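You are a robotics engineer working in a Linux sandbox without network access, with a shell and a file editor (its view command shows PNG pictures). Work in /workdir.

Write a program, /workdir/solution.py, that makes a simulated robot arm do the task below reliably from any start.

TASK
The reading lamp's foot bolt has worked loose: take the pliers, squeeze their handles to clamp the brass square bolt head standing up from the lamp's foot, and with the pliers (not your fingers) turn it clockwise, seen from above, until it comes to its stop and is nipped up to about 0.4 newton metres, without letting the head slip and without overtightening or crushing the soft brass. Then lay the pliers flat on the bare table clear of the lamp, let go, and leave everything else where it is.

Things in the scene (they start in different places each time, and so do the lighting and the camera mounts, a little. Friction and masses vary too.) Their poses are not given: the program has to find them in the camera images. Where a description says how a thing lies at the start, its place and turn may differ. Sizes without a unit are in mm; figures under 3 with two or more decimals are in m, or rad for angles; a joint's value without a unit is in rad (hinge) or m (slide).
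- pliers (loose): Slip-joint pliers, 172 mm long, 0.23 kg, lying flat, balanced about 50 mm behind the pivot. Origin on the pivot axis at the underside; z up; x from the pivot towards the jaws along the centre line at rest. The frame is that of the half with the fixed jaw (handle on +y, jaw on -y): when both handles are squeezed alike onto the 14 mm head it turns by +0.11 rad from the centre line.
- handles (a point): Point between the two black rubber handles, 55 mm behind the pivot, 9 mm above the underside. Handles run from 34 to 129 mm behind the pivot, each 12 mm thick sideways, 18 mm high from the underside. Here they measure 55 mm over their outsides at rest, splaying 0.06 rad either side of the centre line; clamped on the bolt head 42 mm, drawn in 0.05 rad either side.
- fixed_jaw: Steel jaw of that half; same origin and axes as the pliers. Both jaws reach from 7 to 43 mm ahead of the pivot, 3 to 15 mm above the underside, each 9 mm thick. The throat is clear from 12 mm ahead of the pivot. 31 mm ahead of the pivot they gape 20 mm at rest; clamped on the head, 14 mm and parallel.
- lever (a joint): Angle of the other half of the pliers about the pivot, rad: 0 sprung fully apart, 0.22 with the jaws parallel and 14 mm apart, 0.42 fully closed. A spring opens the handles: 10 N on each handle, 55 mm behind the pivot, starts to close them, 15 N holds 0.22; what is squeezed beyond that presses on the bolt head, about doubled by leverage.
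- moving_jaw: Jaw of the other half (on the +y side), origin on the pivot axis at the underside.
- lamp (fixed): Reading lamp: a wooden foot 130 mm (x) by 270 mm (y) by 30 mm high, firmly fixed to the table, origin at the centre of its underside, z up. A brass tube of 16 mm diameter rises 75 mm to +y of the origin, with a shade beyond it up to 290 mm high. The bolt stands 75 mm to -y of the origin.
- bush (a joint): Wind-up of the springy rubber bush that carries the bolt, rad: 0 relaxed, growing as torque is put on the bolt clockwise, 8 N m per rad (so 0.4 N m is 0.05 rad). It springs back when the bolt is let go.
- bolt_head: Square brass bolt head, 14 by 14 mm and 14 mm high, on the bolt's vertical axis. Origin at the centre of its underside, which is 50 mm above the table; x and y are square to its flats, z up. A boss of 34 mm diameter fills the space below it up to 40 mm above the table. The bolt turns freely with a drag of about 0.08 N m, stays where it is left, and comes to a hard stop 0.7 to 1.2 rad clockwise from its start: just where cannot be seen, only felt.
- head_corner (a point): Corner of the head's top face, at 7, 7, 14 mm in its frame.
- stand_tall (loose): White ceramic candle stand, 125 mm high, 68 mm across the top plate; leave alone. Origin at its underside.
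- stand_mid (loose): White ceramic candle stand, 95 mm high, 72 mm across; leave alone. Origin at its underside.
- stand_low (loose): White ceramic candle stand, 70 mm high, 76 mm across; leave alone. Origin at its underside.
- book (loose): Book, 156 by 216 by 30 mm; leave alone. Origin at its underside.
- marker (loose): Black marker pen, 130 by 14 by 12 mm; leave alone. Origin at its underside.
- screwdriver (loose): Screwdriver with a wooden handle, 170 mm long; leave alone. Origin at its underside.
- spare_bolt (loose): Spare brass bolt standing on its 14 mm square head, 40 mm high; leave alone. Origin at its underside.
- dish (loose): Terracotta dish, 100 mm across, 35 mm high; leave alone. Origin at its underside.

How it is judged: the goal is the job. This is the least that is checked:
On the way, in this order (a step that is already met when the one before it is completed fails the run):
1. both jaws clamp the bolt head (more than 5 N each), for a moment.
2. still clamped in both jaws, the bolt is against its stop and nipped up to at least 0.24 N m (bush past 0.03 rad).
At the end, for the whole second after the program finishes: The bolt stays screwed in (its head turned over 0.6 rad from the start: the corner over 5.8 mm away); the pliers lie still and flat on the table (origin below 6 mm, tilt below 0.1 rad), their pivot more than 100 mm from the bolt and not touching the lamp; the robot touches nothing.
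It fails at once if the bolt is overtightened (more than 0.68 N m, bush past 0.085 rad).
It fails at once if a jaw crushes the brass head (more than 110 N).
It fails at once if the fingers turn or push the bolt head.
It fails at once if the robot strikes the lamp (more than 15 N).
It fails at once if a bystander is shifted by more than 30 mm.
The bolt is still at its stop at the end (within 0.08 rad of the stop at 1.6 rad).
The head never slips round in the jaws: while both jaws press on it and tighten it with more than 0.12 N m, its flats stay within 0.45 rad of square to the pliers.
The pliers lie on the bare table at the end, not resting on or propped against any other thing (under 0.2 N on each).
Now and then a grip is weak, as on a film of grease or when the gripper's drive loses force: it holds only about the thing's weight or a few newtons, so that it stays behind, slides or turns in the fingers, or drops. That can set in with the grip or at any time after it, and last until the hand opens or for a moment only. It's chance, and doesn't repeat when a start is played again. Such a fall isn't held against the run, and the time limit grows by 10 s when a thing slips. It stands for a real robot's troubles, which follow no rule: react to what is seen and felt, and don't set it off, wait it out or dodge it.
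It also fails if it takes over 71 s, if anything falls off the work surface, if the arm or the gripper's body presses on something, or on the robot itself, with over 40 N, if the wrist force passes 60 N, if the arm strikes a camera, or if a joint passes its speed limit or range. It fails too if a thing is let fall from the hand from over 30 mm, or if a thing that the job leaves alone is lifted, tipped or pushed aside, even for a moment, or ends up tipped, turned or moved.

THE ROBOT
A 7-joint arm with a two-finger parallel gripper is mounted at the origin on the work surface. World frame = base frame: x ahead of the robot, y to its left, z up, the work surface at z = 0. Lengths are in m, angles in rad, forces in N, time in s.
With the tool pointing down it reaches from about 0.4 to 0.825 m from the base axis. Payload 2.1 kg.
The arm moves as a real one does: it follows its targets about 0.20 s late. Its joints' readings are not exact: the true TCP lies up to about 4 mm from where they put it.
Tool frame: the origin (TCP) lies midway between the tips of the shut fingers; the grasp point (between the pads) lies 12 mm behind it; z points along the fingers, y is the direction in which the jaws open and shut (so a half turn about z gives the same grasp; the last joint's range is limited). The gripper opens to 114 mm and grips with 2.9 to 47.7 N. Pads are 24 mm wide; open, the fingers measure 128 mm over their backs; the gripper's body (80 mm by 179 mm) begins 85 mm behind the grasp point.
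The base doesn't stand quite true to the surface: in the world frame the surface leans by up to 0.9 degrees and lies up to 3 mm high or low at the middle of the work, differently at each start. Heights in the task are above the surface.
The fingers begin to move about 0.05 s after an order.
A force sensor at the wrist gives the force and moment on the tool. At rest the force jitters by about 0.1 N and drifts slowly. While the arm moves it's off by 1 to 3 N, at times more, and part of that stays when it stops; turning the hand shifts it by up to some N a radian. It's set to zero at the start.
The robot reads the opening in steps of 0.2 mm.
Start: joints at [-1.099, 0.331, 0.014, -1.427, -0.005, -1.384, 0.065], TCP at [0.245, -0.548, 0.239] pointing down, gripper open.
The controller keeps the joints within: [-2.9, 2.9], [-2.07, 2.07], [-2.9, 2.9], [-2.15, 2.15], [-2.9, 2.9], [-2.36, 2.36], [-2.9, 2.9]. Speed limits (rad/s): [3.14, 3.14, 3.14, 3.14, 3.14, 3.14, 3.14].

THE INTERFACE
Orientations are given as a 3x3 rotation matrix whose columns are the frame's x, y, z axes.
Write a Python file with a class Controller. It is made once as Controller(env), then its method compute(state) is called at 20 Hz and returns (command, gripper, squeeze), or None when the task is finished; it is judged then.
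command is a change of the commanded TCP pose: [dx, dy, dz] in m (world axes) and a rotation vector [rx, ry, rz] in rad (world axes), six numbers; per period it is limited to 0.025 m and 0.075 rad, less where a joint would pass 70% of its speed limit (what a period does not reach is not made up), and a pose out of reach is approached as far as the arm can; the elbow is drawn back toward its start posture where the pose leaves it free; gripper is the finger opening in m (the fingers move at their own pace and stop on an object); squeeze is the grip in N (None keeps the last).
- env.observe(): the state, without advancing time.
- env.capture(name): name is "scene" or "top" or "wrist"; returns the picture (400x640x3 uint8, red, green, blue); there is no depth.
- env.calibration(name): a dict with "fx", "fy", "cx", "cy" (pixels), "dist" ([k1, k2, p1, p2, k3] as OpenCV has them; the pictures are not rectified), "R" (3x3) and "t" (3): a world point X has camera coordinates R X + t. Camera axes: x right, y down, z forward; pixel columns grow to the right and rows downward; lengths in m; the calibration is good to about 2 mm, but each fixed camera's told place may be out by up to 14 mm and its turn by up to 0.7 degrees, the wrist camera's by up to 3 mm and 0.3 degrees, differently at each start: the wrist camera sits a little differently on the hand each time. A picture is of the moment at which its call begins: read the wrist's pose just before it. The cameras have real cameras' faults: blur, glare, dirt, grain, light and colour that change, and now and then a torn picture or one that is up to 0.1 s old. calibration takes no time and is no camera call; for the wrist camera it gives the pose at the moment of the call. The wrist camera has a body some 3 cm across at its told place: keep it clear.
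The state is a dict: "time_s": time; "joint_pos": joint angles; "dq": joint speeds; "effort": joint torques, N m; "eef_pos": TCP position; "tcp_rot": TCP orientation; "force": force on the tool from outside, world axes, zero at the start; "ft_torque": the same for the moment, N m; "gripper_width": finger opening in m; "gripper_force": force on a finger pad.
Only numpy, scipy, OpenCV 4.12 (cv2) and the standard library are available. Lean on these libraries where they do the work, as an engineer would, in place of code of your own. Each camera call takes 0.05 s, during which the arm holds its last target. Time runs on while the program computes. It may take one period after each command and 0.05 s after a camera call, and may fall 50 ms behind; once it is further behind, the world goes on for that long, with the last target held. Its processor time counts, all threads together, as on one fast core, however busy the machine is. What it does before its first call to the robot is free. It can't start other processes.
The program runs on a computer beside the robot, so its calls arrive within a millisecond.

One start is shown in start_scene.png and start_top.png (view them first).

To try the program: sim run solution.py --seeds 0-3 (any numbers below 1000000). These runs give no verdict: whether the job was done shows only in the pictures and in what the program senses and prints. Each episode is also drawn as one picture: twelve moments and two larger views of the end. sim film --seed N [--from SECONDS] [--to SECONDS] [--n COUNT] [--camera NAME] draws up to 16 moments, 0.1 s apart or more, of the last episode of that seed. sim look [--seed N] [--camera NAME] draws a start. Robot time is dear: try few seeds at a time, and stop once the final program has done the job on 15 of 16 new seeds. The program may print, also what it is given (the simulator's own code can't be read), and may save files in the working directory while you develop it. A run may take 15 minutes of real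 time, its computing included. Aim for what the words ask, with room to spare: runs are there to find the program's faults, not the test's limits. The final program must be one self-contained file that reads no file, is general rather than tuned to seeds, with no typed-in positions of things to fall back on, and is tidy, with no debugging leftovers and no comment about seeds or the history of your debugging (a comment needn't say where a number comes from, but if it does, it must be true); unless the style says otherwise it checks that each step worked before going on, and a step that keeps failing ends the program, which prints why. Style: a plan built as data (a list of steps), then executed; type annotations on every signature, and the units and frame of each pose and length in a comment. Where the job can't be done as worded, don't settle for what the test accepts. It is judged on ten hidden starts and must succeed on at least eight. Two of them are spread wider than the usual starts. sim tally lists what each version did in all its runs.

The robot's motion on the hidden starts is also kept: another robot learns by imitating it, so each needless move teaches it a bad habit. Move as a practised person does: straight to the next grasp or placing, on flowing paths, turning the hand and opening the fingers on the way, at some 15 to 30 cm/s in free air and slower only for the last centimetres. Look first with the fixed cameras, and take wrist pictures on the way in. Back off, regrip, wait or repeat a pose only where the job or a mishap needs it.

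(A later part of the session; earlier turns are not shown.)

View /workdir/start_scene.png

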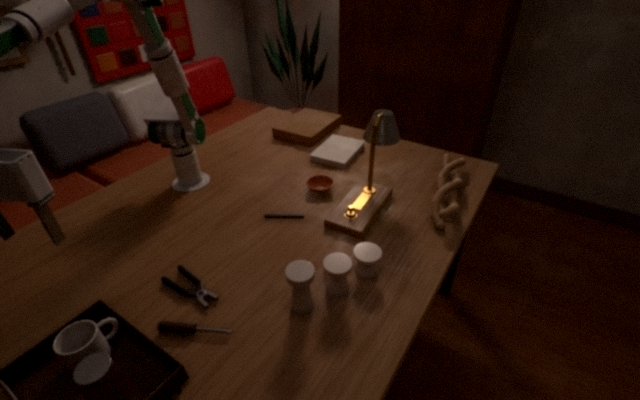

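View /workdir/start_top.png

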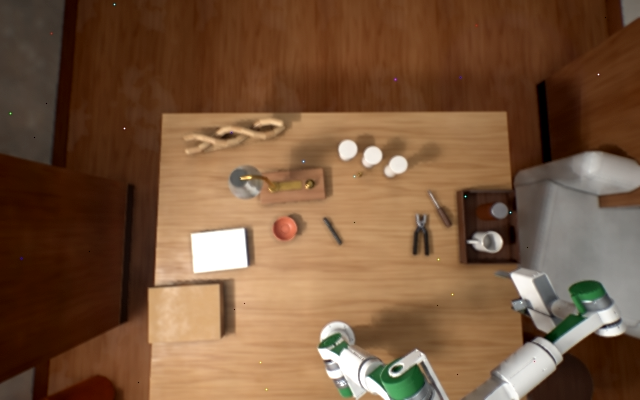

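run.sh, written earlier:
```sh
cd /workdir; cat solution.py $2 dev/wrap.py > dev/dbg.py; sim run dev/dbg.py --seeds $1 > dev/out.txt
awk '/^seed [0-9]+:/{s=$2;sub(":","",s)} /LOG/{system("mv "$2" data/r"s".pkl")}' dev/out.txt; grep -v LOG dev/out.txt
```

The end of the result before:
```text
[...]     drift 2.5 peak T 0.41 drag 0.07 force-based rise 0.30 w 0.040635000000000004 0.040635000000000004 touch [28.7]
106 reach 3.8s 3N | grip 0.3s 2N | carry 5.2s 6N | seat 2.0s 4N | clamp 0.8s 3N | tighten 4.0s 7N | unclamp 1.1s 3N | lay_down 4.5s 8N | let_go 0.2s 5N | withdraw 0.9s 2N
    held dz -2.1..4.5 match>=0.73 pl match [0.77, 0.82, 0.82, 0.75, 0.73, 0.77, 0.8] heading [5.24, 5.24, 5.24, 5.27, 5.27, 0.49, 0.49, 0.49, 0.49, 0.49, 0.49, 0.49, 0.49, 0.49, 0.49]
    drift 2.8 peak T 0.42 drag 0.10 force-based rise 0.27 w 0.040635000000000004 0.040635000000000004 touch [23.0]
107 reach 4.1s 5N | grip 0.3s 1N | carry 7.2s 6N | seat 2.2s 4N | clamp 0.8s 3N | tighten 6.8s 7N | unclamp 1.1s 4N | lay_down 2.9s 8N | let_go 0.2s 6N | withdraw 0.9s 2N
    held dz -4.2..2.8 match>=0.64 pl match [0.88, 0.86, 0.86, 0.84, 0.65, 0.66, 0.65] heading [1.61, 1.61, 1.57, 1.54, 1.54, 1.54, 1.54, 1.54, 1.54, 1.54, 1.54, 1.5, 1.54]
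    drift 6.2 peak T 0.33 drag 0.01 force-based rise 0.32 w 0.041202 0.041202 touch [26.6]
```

```bash
cd /workdir; cat > dev/t7.py <<'E'
import sys,pickle,time,os;sys.path.insert(0,'.')
from solution import *
if not os.path.exists('data/A.pkl'):
    As={}
    for i in range(40):
        d=pickle.load(open(f'data/s{i}.pkl','rb'));As[i]=Surroundings(*[View(np.median(d[n][1],0).astype(np.uint8),d[n][0]) for n in('top','scene')])
    for i in range(100,108):
        P=pickle.load(open(f'data/r{i}.pkl','rb'))[1];As[i]=Surroundings(*[View(cv2.imdecode(P[k][3],1),P[k][2]) for k in(0,3)])
    pickle.dump(As,open('data/A.pkl','wb'))
As=pickle.load(open('data/A.pkl','rb'));o=[];pp=[]
for i,A in As.items():
    t=time.time();free,g=A.free_turns(A.lamp,invert(make_pose(GRIP_X,0,TIP_GAP)));t=time.time()-t;b=free.reshape(4,45).max(0)
    p=np.clip((1.28-b)/.5,0,1).mean();pp.append(p)
    if p>0:o.append('%d:%.2f/%.2f'%(i,p,b.min()))
print(' '.join(o),'| P(second bite) %.3f'%np.mean(pp),t)
E
python3 dev/t7.py; PYTHONPATH=dev python3 - <<'E'
from ed import *
cut("LOOK_OFFSET = (","LEVEL_PART =","")
rep("FULL_TURN = 1.38","LOOK_OFFSET = (0.0, -0.048, 0.05)  # jaws beside the bolt, out of the camera's way: m, pliers frame\nENTRY_OFFSET = (-0.026, 0.0, 0.0)  # jaws just short of the head: m, pliers frame\nFULL_TURN = 1.38")
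rep('''        least = np.minimum.accumulate(ahead)
''','''        for offset in np.linspace(LOOK_OFFSET, ENTRY_OFFSET, 4):  # the way in must be clear too
            ahead[0] = [min(gap, self.room(hand + make_pose(*turn2d(offset[:2], heading), offset[2]), held))
                        if gap > 0 else gap for gap, hand, heading in zip(ahead[0], hands, HEADINGS)]
        least = np.minimum.accumulate(ahead)
''')
rep("[*tube, 0.012,","[*tube, 0.014,")
E
python3 dev/t7.py; sim tally | tail -4
```

```bash
cd /workdir; python3 - <<'E'
import cv2,glob,numpy as np
o=[cv2.imread(sorted(glob.glob(f'pics/film_*_{s}.png'))[-1])[675:] for s in range(100,108)]
cv2.imwrite('pics/a.png',cv2.resize(np.vstack([np.hstack(o[i:i+2]) for i in range(0,8,2)]),None,fx=.8,fy=.8,interpolation=cv2.INTER_AREA))
E
```

View /workdir/pics/a.png

```text
4:0.03/1.08 8:0.16/0.80 10:0.11/0.87 12:0.05/1.01 18:0.16/0.80 22:0.11/0.87 25:0.01/1.15 26:0.16/0.80 31:0.24/0.66 32:0.11/0.87 37:0.18/0.77 103:0.36/0.49 105:0.44/0.35 106:0.92/-0.03 107:0.49/0.28 | P(second bite) 0.074 0.04001021385192871
4:0.36/0.49 6:0.08/0.94 7:0.08/0.94 8:0.29/0.59 9:0.31/0.56 10:0.18/0.77 12:0.33/0.52 16:0.01/1.15 18:0.22/0.70 22:0.18/0.77 25:0.27/0.63 26:0.20/0.73 30:0.10/0.91 31:0.36/0.49 32:0.36/0.49 34:0.03/1.08 37:0.27/0.63 38:0.07/0.98 103:0.73/-0.03 104:0.01/1.19 105:0.64/0.03 106:0.99/-0.03 107:0.64/0.03 | P(second bite) 0.139 0.061971426010131836
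version 8, dev/dbg.py: 1 runs, on seeds 15; peak wrist force 6 N, highest fall 6 mm, largest shift of a thing to be left alone 0 mm
version 9, dev/dbg.py: 1 runs, on seeds 15; peak wrist force 5 N, highest fall 4 mm, largest shift of a thing to be left alone 0 mm
version 10, dev/dbg.py: 8 runs, on seeds 100-107; peak wrist force 8 N, highest fall 0 mm, largest shift of a thing to be left alone 0 mm
The program as it stands hasn't run.
```

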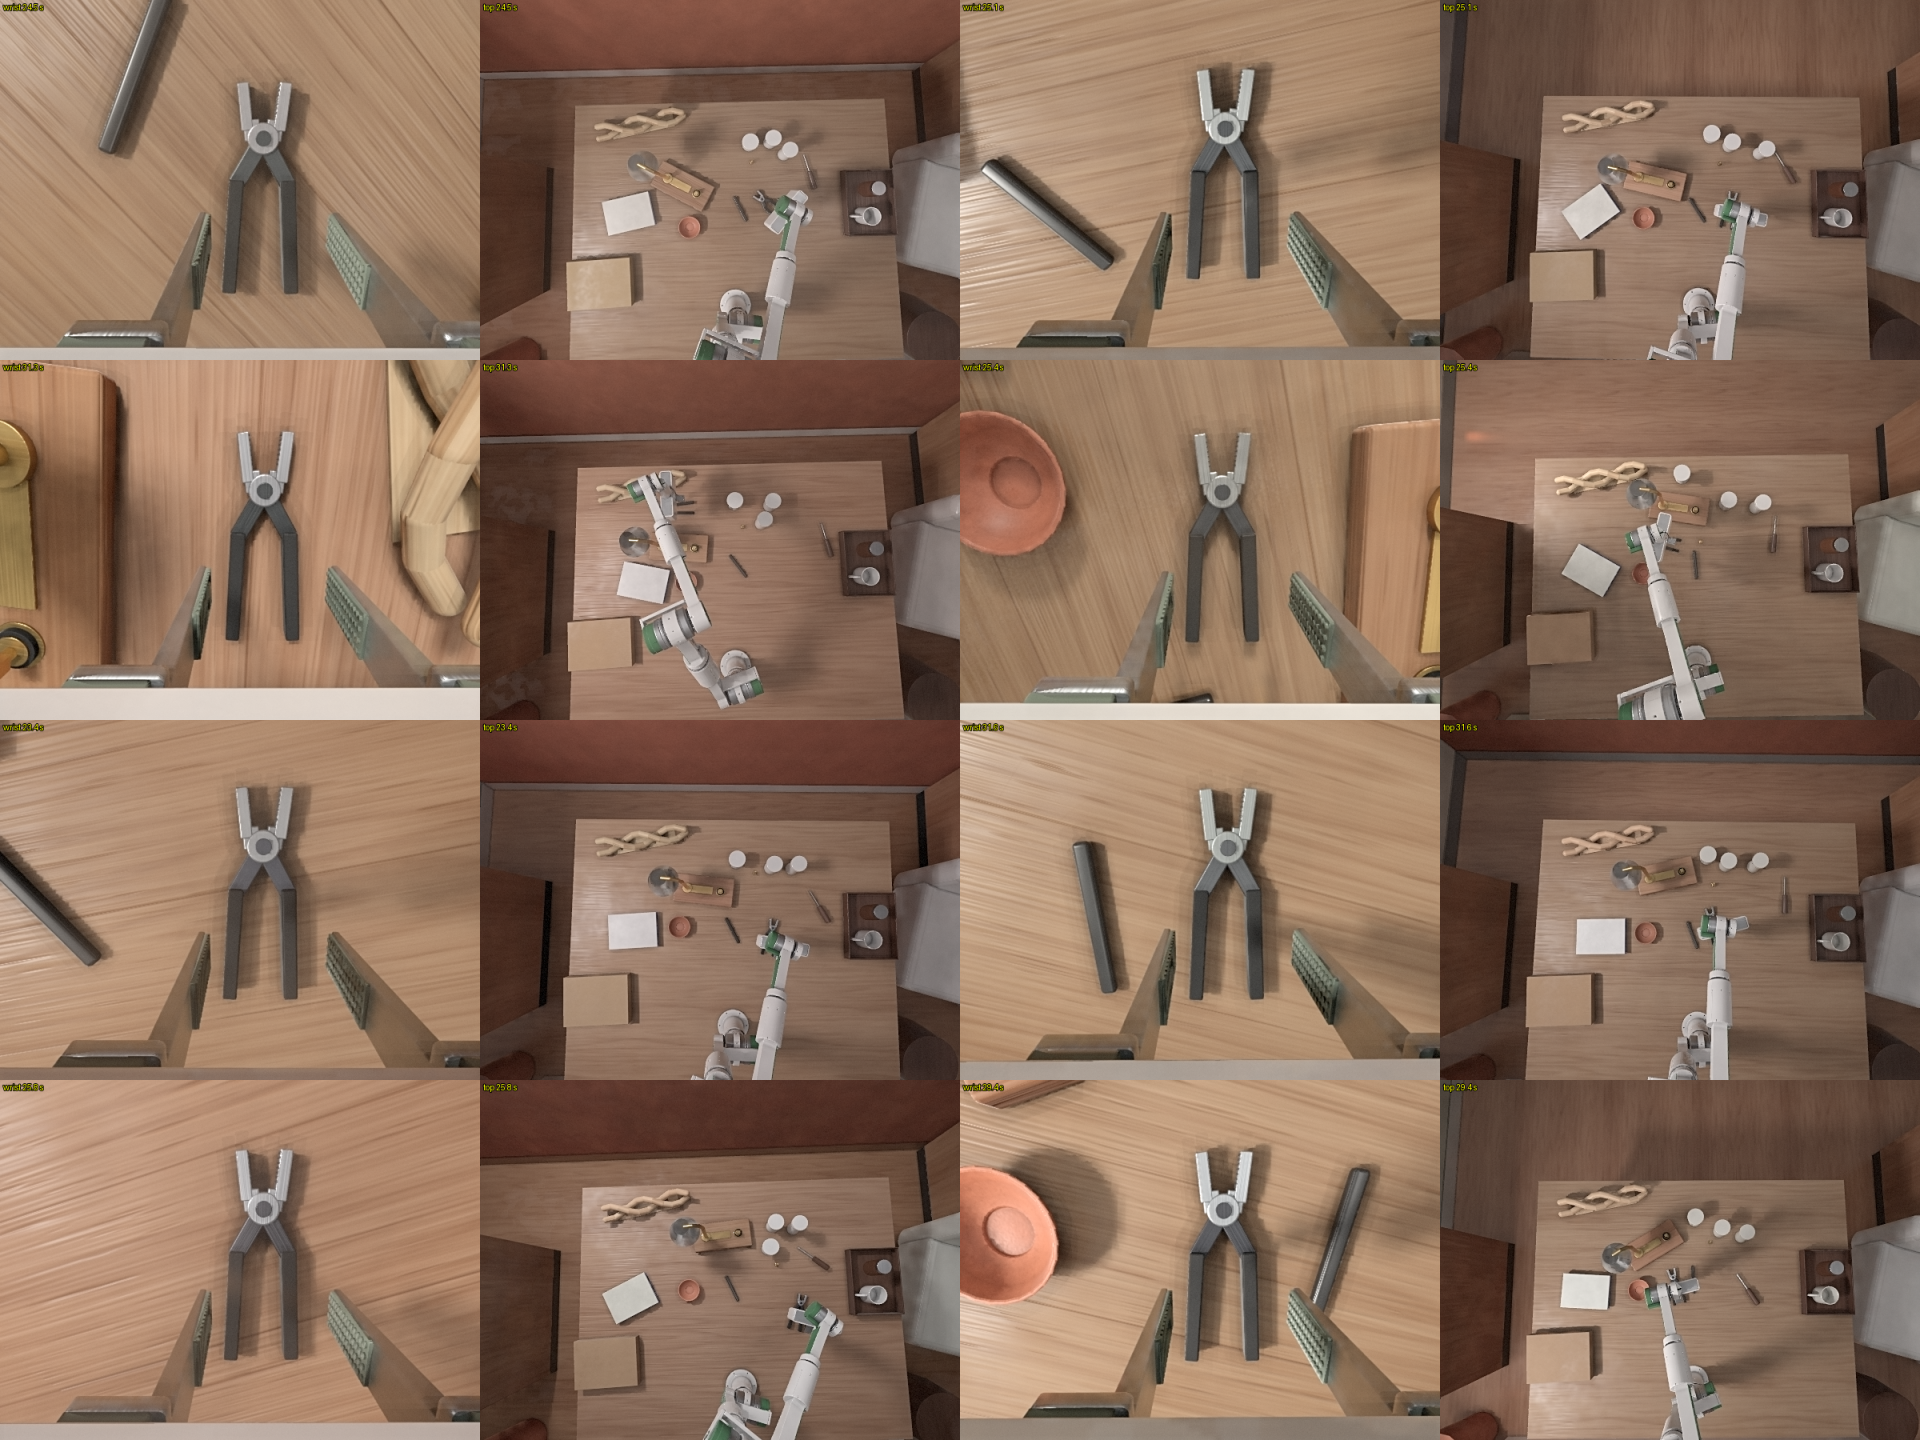

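```bash
cd /workdir; PYTHONPATH=dev python3 - <<'E'
from ed import *
rep("ENTRY_OFFSET = (-0.026","ENTRY_OFFSET = (-0.024")
cut("    def free_turns","    def choose_spot",'''    def free_turns(self, bolt: Pose, held: Pose) -> tuple[Array, Array]:
        """For a bite at each of HEADINGS: the free clockwise turn (rad; none if the way in is
        blocked), and the least gap (m) in a full turn."""
        gaps, entry_gaps = ([self.room(hand, held) if twist(hand) < 2.35 else 0.0
                             for hand in (hand_at_bolt(bolt, heading, held, offset) for heading in HEADINGS)]
                            for offset in (np.zeros(3), ENTRY_OFFSET))
        least = np.minimum.accumulate([np.minimum(np.roll(gaps, k), entry_gaps) for k in range(50)])
        return ((least > 0.008).sum(0) - 1) * HEADINGS[1], least[int(FULL_TURN / HEADINGS[1])]

''')
rep("[*tube, 0.014,","[*tube, 0.012,")
cut("    def choose_heading","    def feel_grip",'''    def choose_heading(self) -> None:
        """Pick the heading with the most room to turn. Once the head is seen it is square to the
        flats or, in a tight place, a little askew: clamping then draws the loose head square."""
        free, gaps = self.turns
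        merit = (np.minimum(free, max(FULL_TURN - self.turned, 0.5)) + 4 * np.clip(gaps, 0, 0.03)
                 - 2 * (free < LEAST_TURN) - 0.06 * np.abs(wrap(HEADINGS - self.heading)))
        if self.bolt_sightings or self.turned:
            askew = np.abs(wrap(HEADINGS - self.bolt[3], np.pi / 2))
            merit = np.where(askew < 0.22, merit - 5 * askew, -np.inf)
        else:
            merit = sum(np.roll(merit, k) for k in range(-22, 23)) - 100 * (free < LEAST_TURN)
        self.heading, self.free_turn = HEADINGS[merit.argmax()], free[merit.argmax()]

''')
rep("HEADINGS = np","LEAST_TURN = 0.2  # that is worth taking a bite for, rad\nHEADINGS = np")
rep('''        self.around.offset = (self.bolt - self.around.lamp)[:2]
''','''        if self.free_turn < LEAST_TURN:
            raise StepFailed(Trouble.HOPELESS, "there is no room for the pliers round the bolt")
''')
rep('''        self.choose_heading()
        self.note('bolt\'''','''        self.around.offset = (self.bolt - self.around.lamp)[:2]
        self.choose_heading()
        self.note('bolt\'''')
rep("NO_STOP","HOPELESS")
rep('''        self.on_bolt = True
''','''        if any(self.around.room(hand, self.held) < 0.015 for hand in np.linspace(arm.goal, entry, 8)):
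            over = np.r_[entry[:2], arm.goal[2], entry[3:]]
            over[2] = self.around.travel_height(arm.goal, over, self.held, over[2])
            yield from self.rise(over[2], self.feel_grip)
            yield from self.glide(lambda: over, NEAR_SPEED, self.feel_grip)
        self.on_bolt = True
''')
rep("self.around.room(hand, self.held) < 0.012 and hand[2]","self.around.room(hand, self.held) < 0.03 and hand[2]")
rep('''+ 10 * np.clip(0.40 - np.hypot(*grips.T), 0, None))''','''+ 10 * np.abs(radii - np.clip(radii, 0.40, max(0.5, np.hypot(*self.lamp[:2])))))''')
rep("            cost = (TABLE.lookup(busy","            radii = np.hypot(*grips.T)  # best within easy reach, and not beyond the lamp\n            cost = (TABLE.lookup(busy")
# a change of heading on the way can call for more height
cut("        travel_z = self.around.travel_height(arm.pose, self.at_bolt(LOOK_OFFSET)","        def sure",'''        travel_z = self.around.travel_height(arm.pose, self.at_bolt(LOOK_OFFSET), self.held, 0.1)

        def beside() -> Pose:
            hand = self.at_bolt(LOOK_OFFSET) if travel_z < arm.goal[2] + 0.02 else arm.goal.copy()
            hand[2] = travel_z
            return hand

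        def watch() -> None:
            nonlocal travel_z
            self.feel_grip()
            if self.picture_due():
                view, hand = self.wrist_view()
                self.sight_held(view, hand)
                self.sight_bolt(view, hand)
                travel_z = self.around.travel_height(arm.pose, self.at_bolt(LOOK_OFFSET), self.held, 0.1)

''')
rep('''        yield from self.glide(lambda: beside(travel_z), FREE_SPEED, watch)
        yield from self.glide(beside, NEAR_SPEED, watch)
''','''        yield from self.glide(beside, FREE_SPEED, watch)
''')
E
sed -i 's/b=free.reshape(4,45).max(0)/sk=np.abs(wrap(HEADINGS-HEAD_YAWS[:,None],np.pi\/2));b=free[np.where(sk<.22,np.minimum(free,1.38)-2*(free<.2)-5*sk,-9).argmax(1)]/' dev/t7.py; python3 dev/t7.py
bash dev/run.sh 103,105-107 | grep -v drawn; python3 dev/summ.py 103,105,106,107; python3 dev/show.py 103,105,106,107 clamped; python3 dev/pics.py 106 7 14.5
```

View /workdir/pics/a.png

```text
1:0.02/1.12 4:0.13/0.84 8:0.11/0.87 9:0.18/0.77 10:0.07/0.98 12:0.10/0.91 18:0.11/0.87 22:0.07/0.98 25:0.07/0.98 26:0.08/0.94 30:0.00/1.22 31:0.16/0.80 32:0.11/0.87 37:0.10/0.91 103:0.29/0.59 105:0.33/0.52 106:0.85/-0.03 107:0.42/0.38 | P(second bite) 0.067 0.09140539169311523
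seed 103: ran (26.15 s, 1.2 s of it while the program computed)
  peaks (forces smoothed over 0.04 s; joint_speed as a share of its limit): {'wrist_N': 4.56, 'joint_speed': 0.34}
  printed:
    Bolt turned 1.11 rad and nipped up to 0.42 N m.
    Done.
seed 105: ran (25.2 s, 1.25 s of it while the program computed)
  peaks (forces smoothed over 0.04 s; joint_speed as a share of its limit): {'wrist_N': 9.47, 'joint_speed': 0.31}
  printed:
    Bolt turned 1.12 rad and nipped up to 0.42 N m.
    Done.
seed 106: ran (23.97 s, 1.22 s of it while the program computed)
  peaks (forces smoothed over 0.04 s; joint_speed as a share of its limit): {'wrist_N': 6.06, 'joint_speed': 0.26}
  printed:
    Bolt turned 0.70 rad and nipped up to 0.40 N m.
    Done.
seed 107: ran (29.57 s, 1.27 s of it while the program computed)
  peaks (forces smoothed over 0.04 s; joint_speed as a share of its limit): {'wrist_N': 7.85, 'joint_speed': 0.51}
  printed:
    Bolt turned 1.26 rad and nipped up to 0.40 N m.
    Done.
4 run
103 reach 4.0s 4N | grip 0.3s 2N | carry 4.5s 6N | seat 2.5s 4N | clamp 0.8s 3N | tighten 5.7s 6N | unclamp 1.1s 4N | lay_down 3.3s 6N | let_go 0.2s 2N | withdraw 0.9s 2N
    held dz -4.3..1.0 match>=0.71 pl match [0.98, 0.98, 0.98, 0.98, 0.83, 0.91, 0.93] heading [1.01, 0.94, 0.94, 0.94, 0.94, 0.94, 0.94, 0.94, 0.94, 0.98]
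    drift 4.2 peak T 0.41 drag 0.07 force-based rise 0.31 w 0.040635000000000004 0.040824000000000006 touch [23.3]
105 reach 3.8s 3N | grip 0.3s 3N | carry 3.9s 7N | seat 2.4s 5N | clamp 0.8s 3N | tighten 5.9s 5N | unclamp 1.1s 3N | lay_down 3.0s 10N | let_go 0.2s 8N | withdraw 0.9s 3N
    held dz -2.4..3.6 match>=0.70 pl match [0.74, 0.78, 0.8, 0.74, 0.73, 0.75, 0.77] heading [1.4, 1.4, 1.4, 1.4, 1.4, 1.4, 1.4, 1.4, 1.4]
    drift 5.7 peak T 0.39 drag 0.04 force-based rise 0.33 w 0.040824000000000006 0.040824000000000006 touch [22.4]
106 reach 3.8s 3N | grip 0.3s 1N | carry 3.4s 5N | seat 2.4s 4N | clamp 0.8s 3N | tighten 3.6s 6N | unclamp 1.1s 3N | lay_down 4.4s 6N | let_go 0.2s 6N | withdraw 0.9s 3N
    held dz -2.5..-0.3 match>=0.84 pl match [0.73, 0.81, 0.82, 0.75, 0.7, 0.75, 0.75] heading [0.42, 0.42, 0.66, 0.66, 0.66, 0.42, 0.42, 0.42]
    drift 2.7 peak T 0.41 drag 0.09 force-based rise 0.31 w 0.040446 0.040446 touch [21.2]
107 reach 4.1s 5N | grip 0.3s 1N | carry 7.0s 6N | seat 2.5s 4N | clamp 0.8s 2N | tighten 6.7s 7N | unclamp 1.1s 3N | lay_down 2.9s 9N | let_go 0.2s 6N | withdraw 0.9s 2N
    held dz -3.8..1.4 match>=0.65 pl match [0.85, 0.88, 0.88, 0.82, 0.61, 0.65, 0.68] heading [1.54, 1.54, 1.54, 1.54, 1.54, 1.5, 1.54, 1.54, 1.54, 1.54, 1.54, 1.54]
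    drift 6.0 peak T 0.34 drag 0.01 force-based rise 0.33 w 0.041013 0.041202 touch [26.8]
== 103
13.50 clamped 0.0406 45.6616
== 105
12.80 clamped 0.0408 45.9353
== 106
12.32 clamped 0.0404 45.8683
== 107
16.37 clamped 0.0410 45.9493
```

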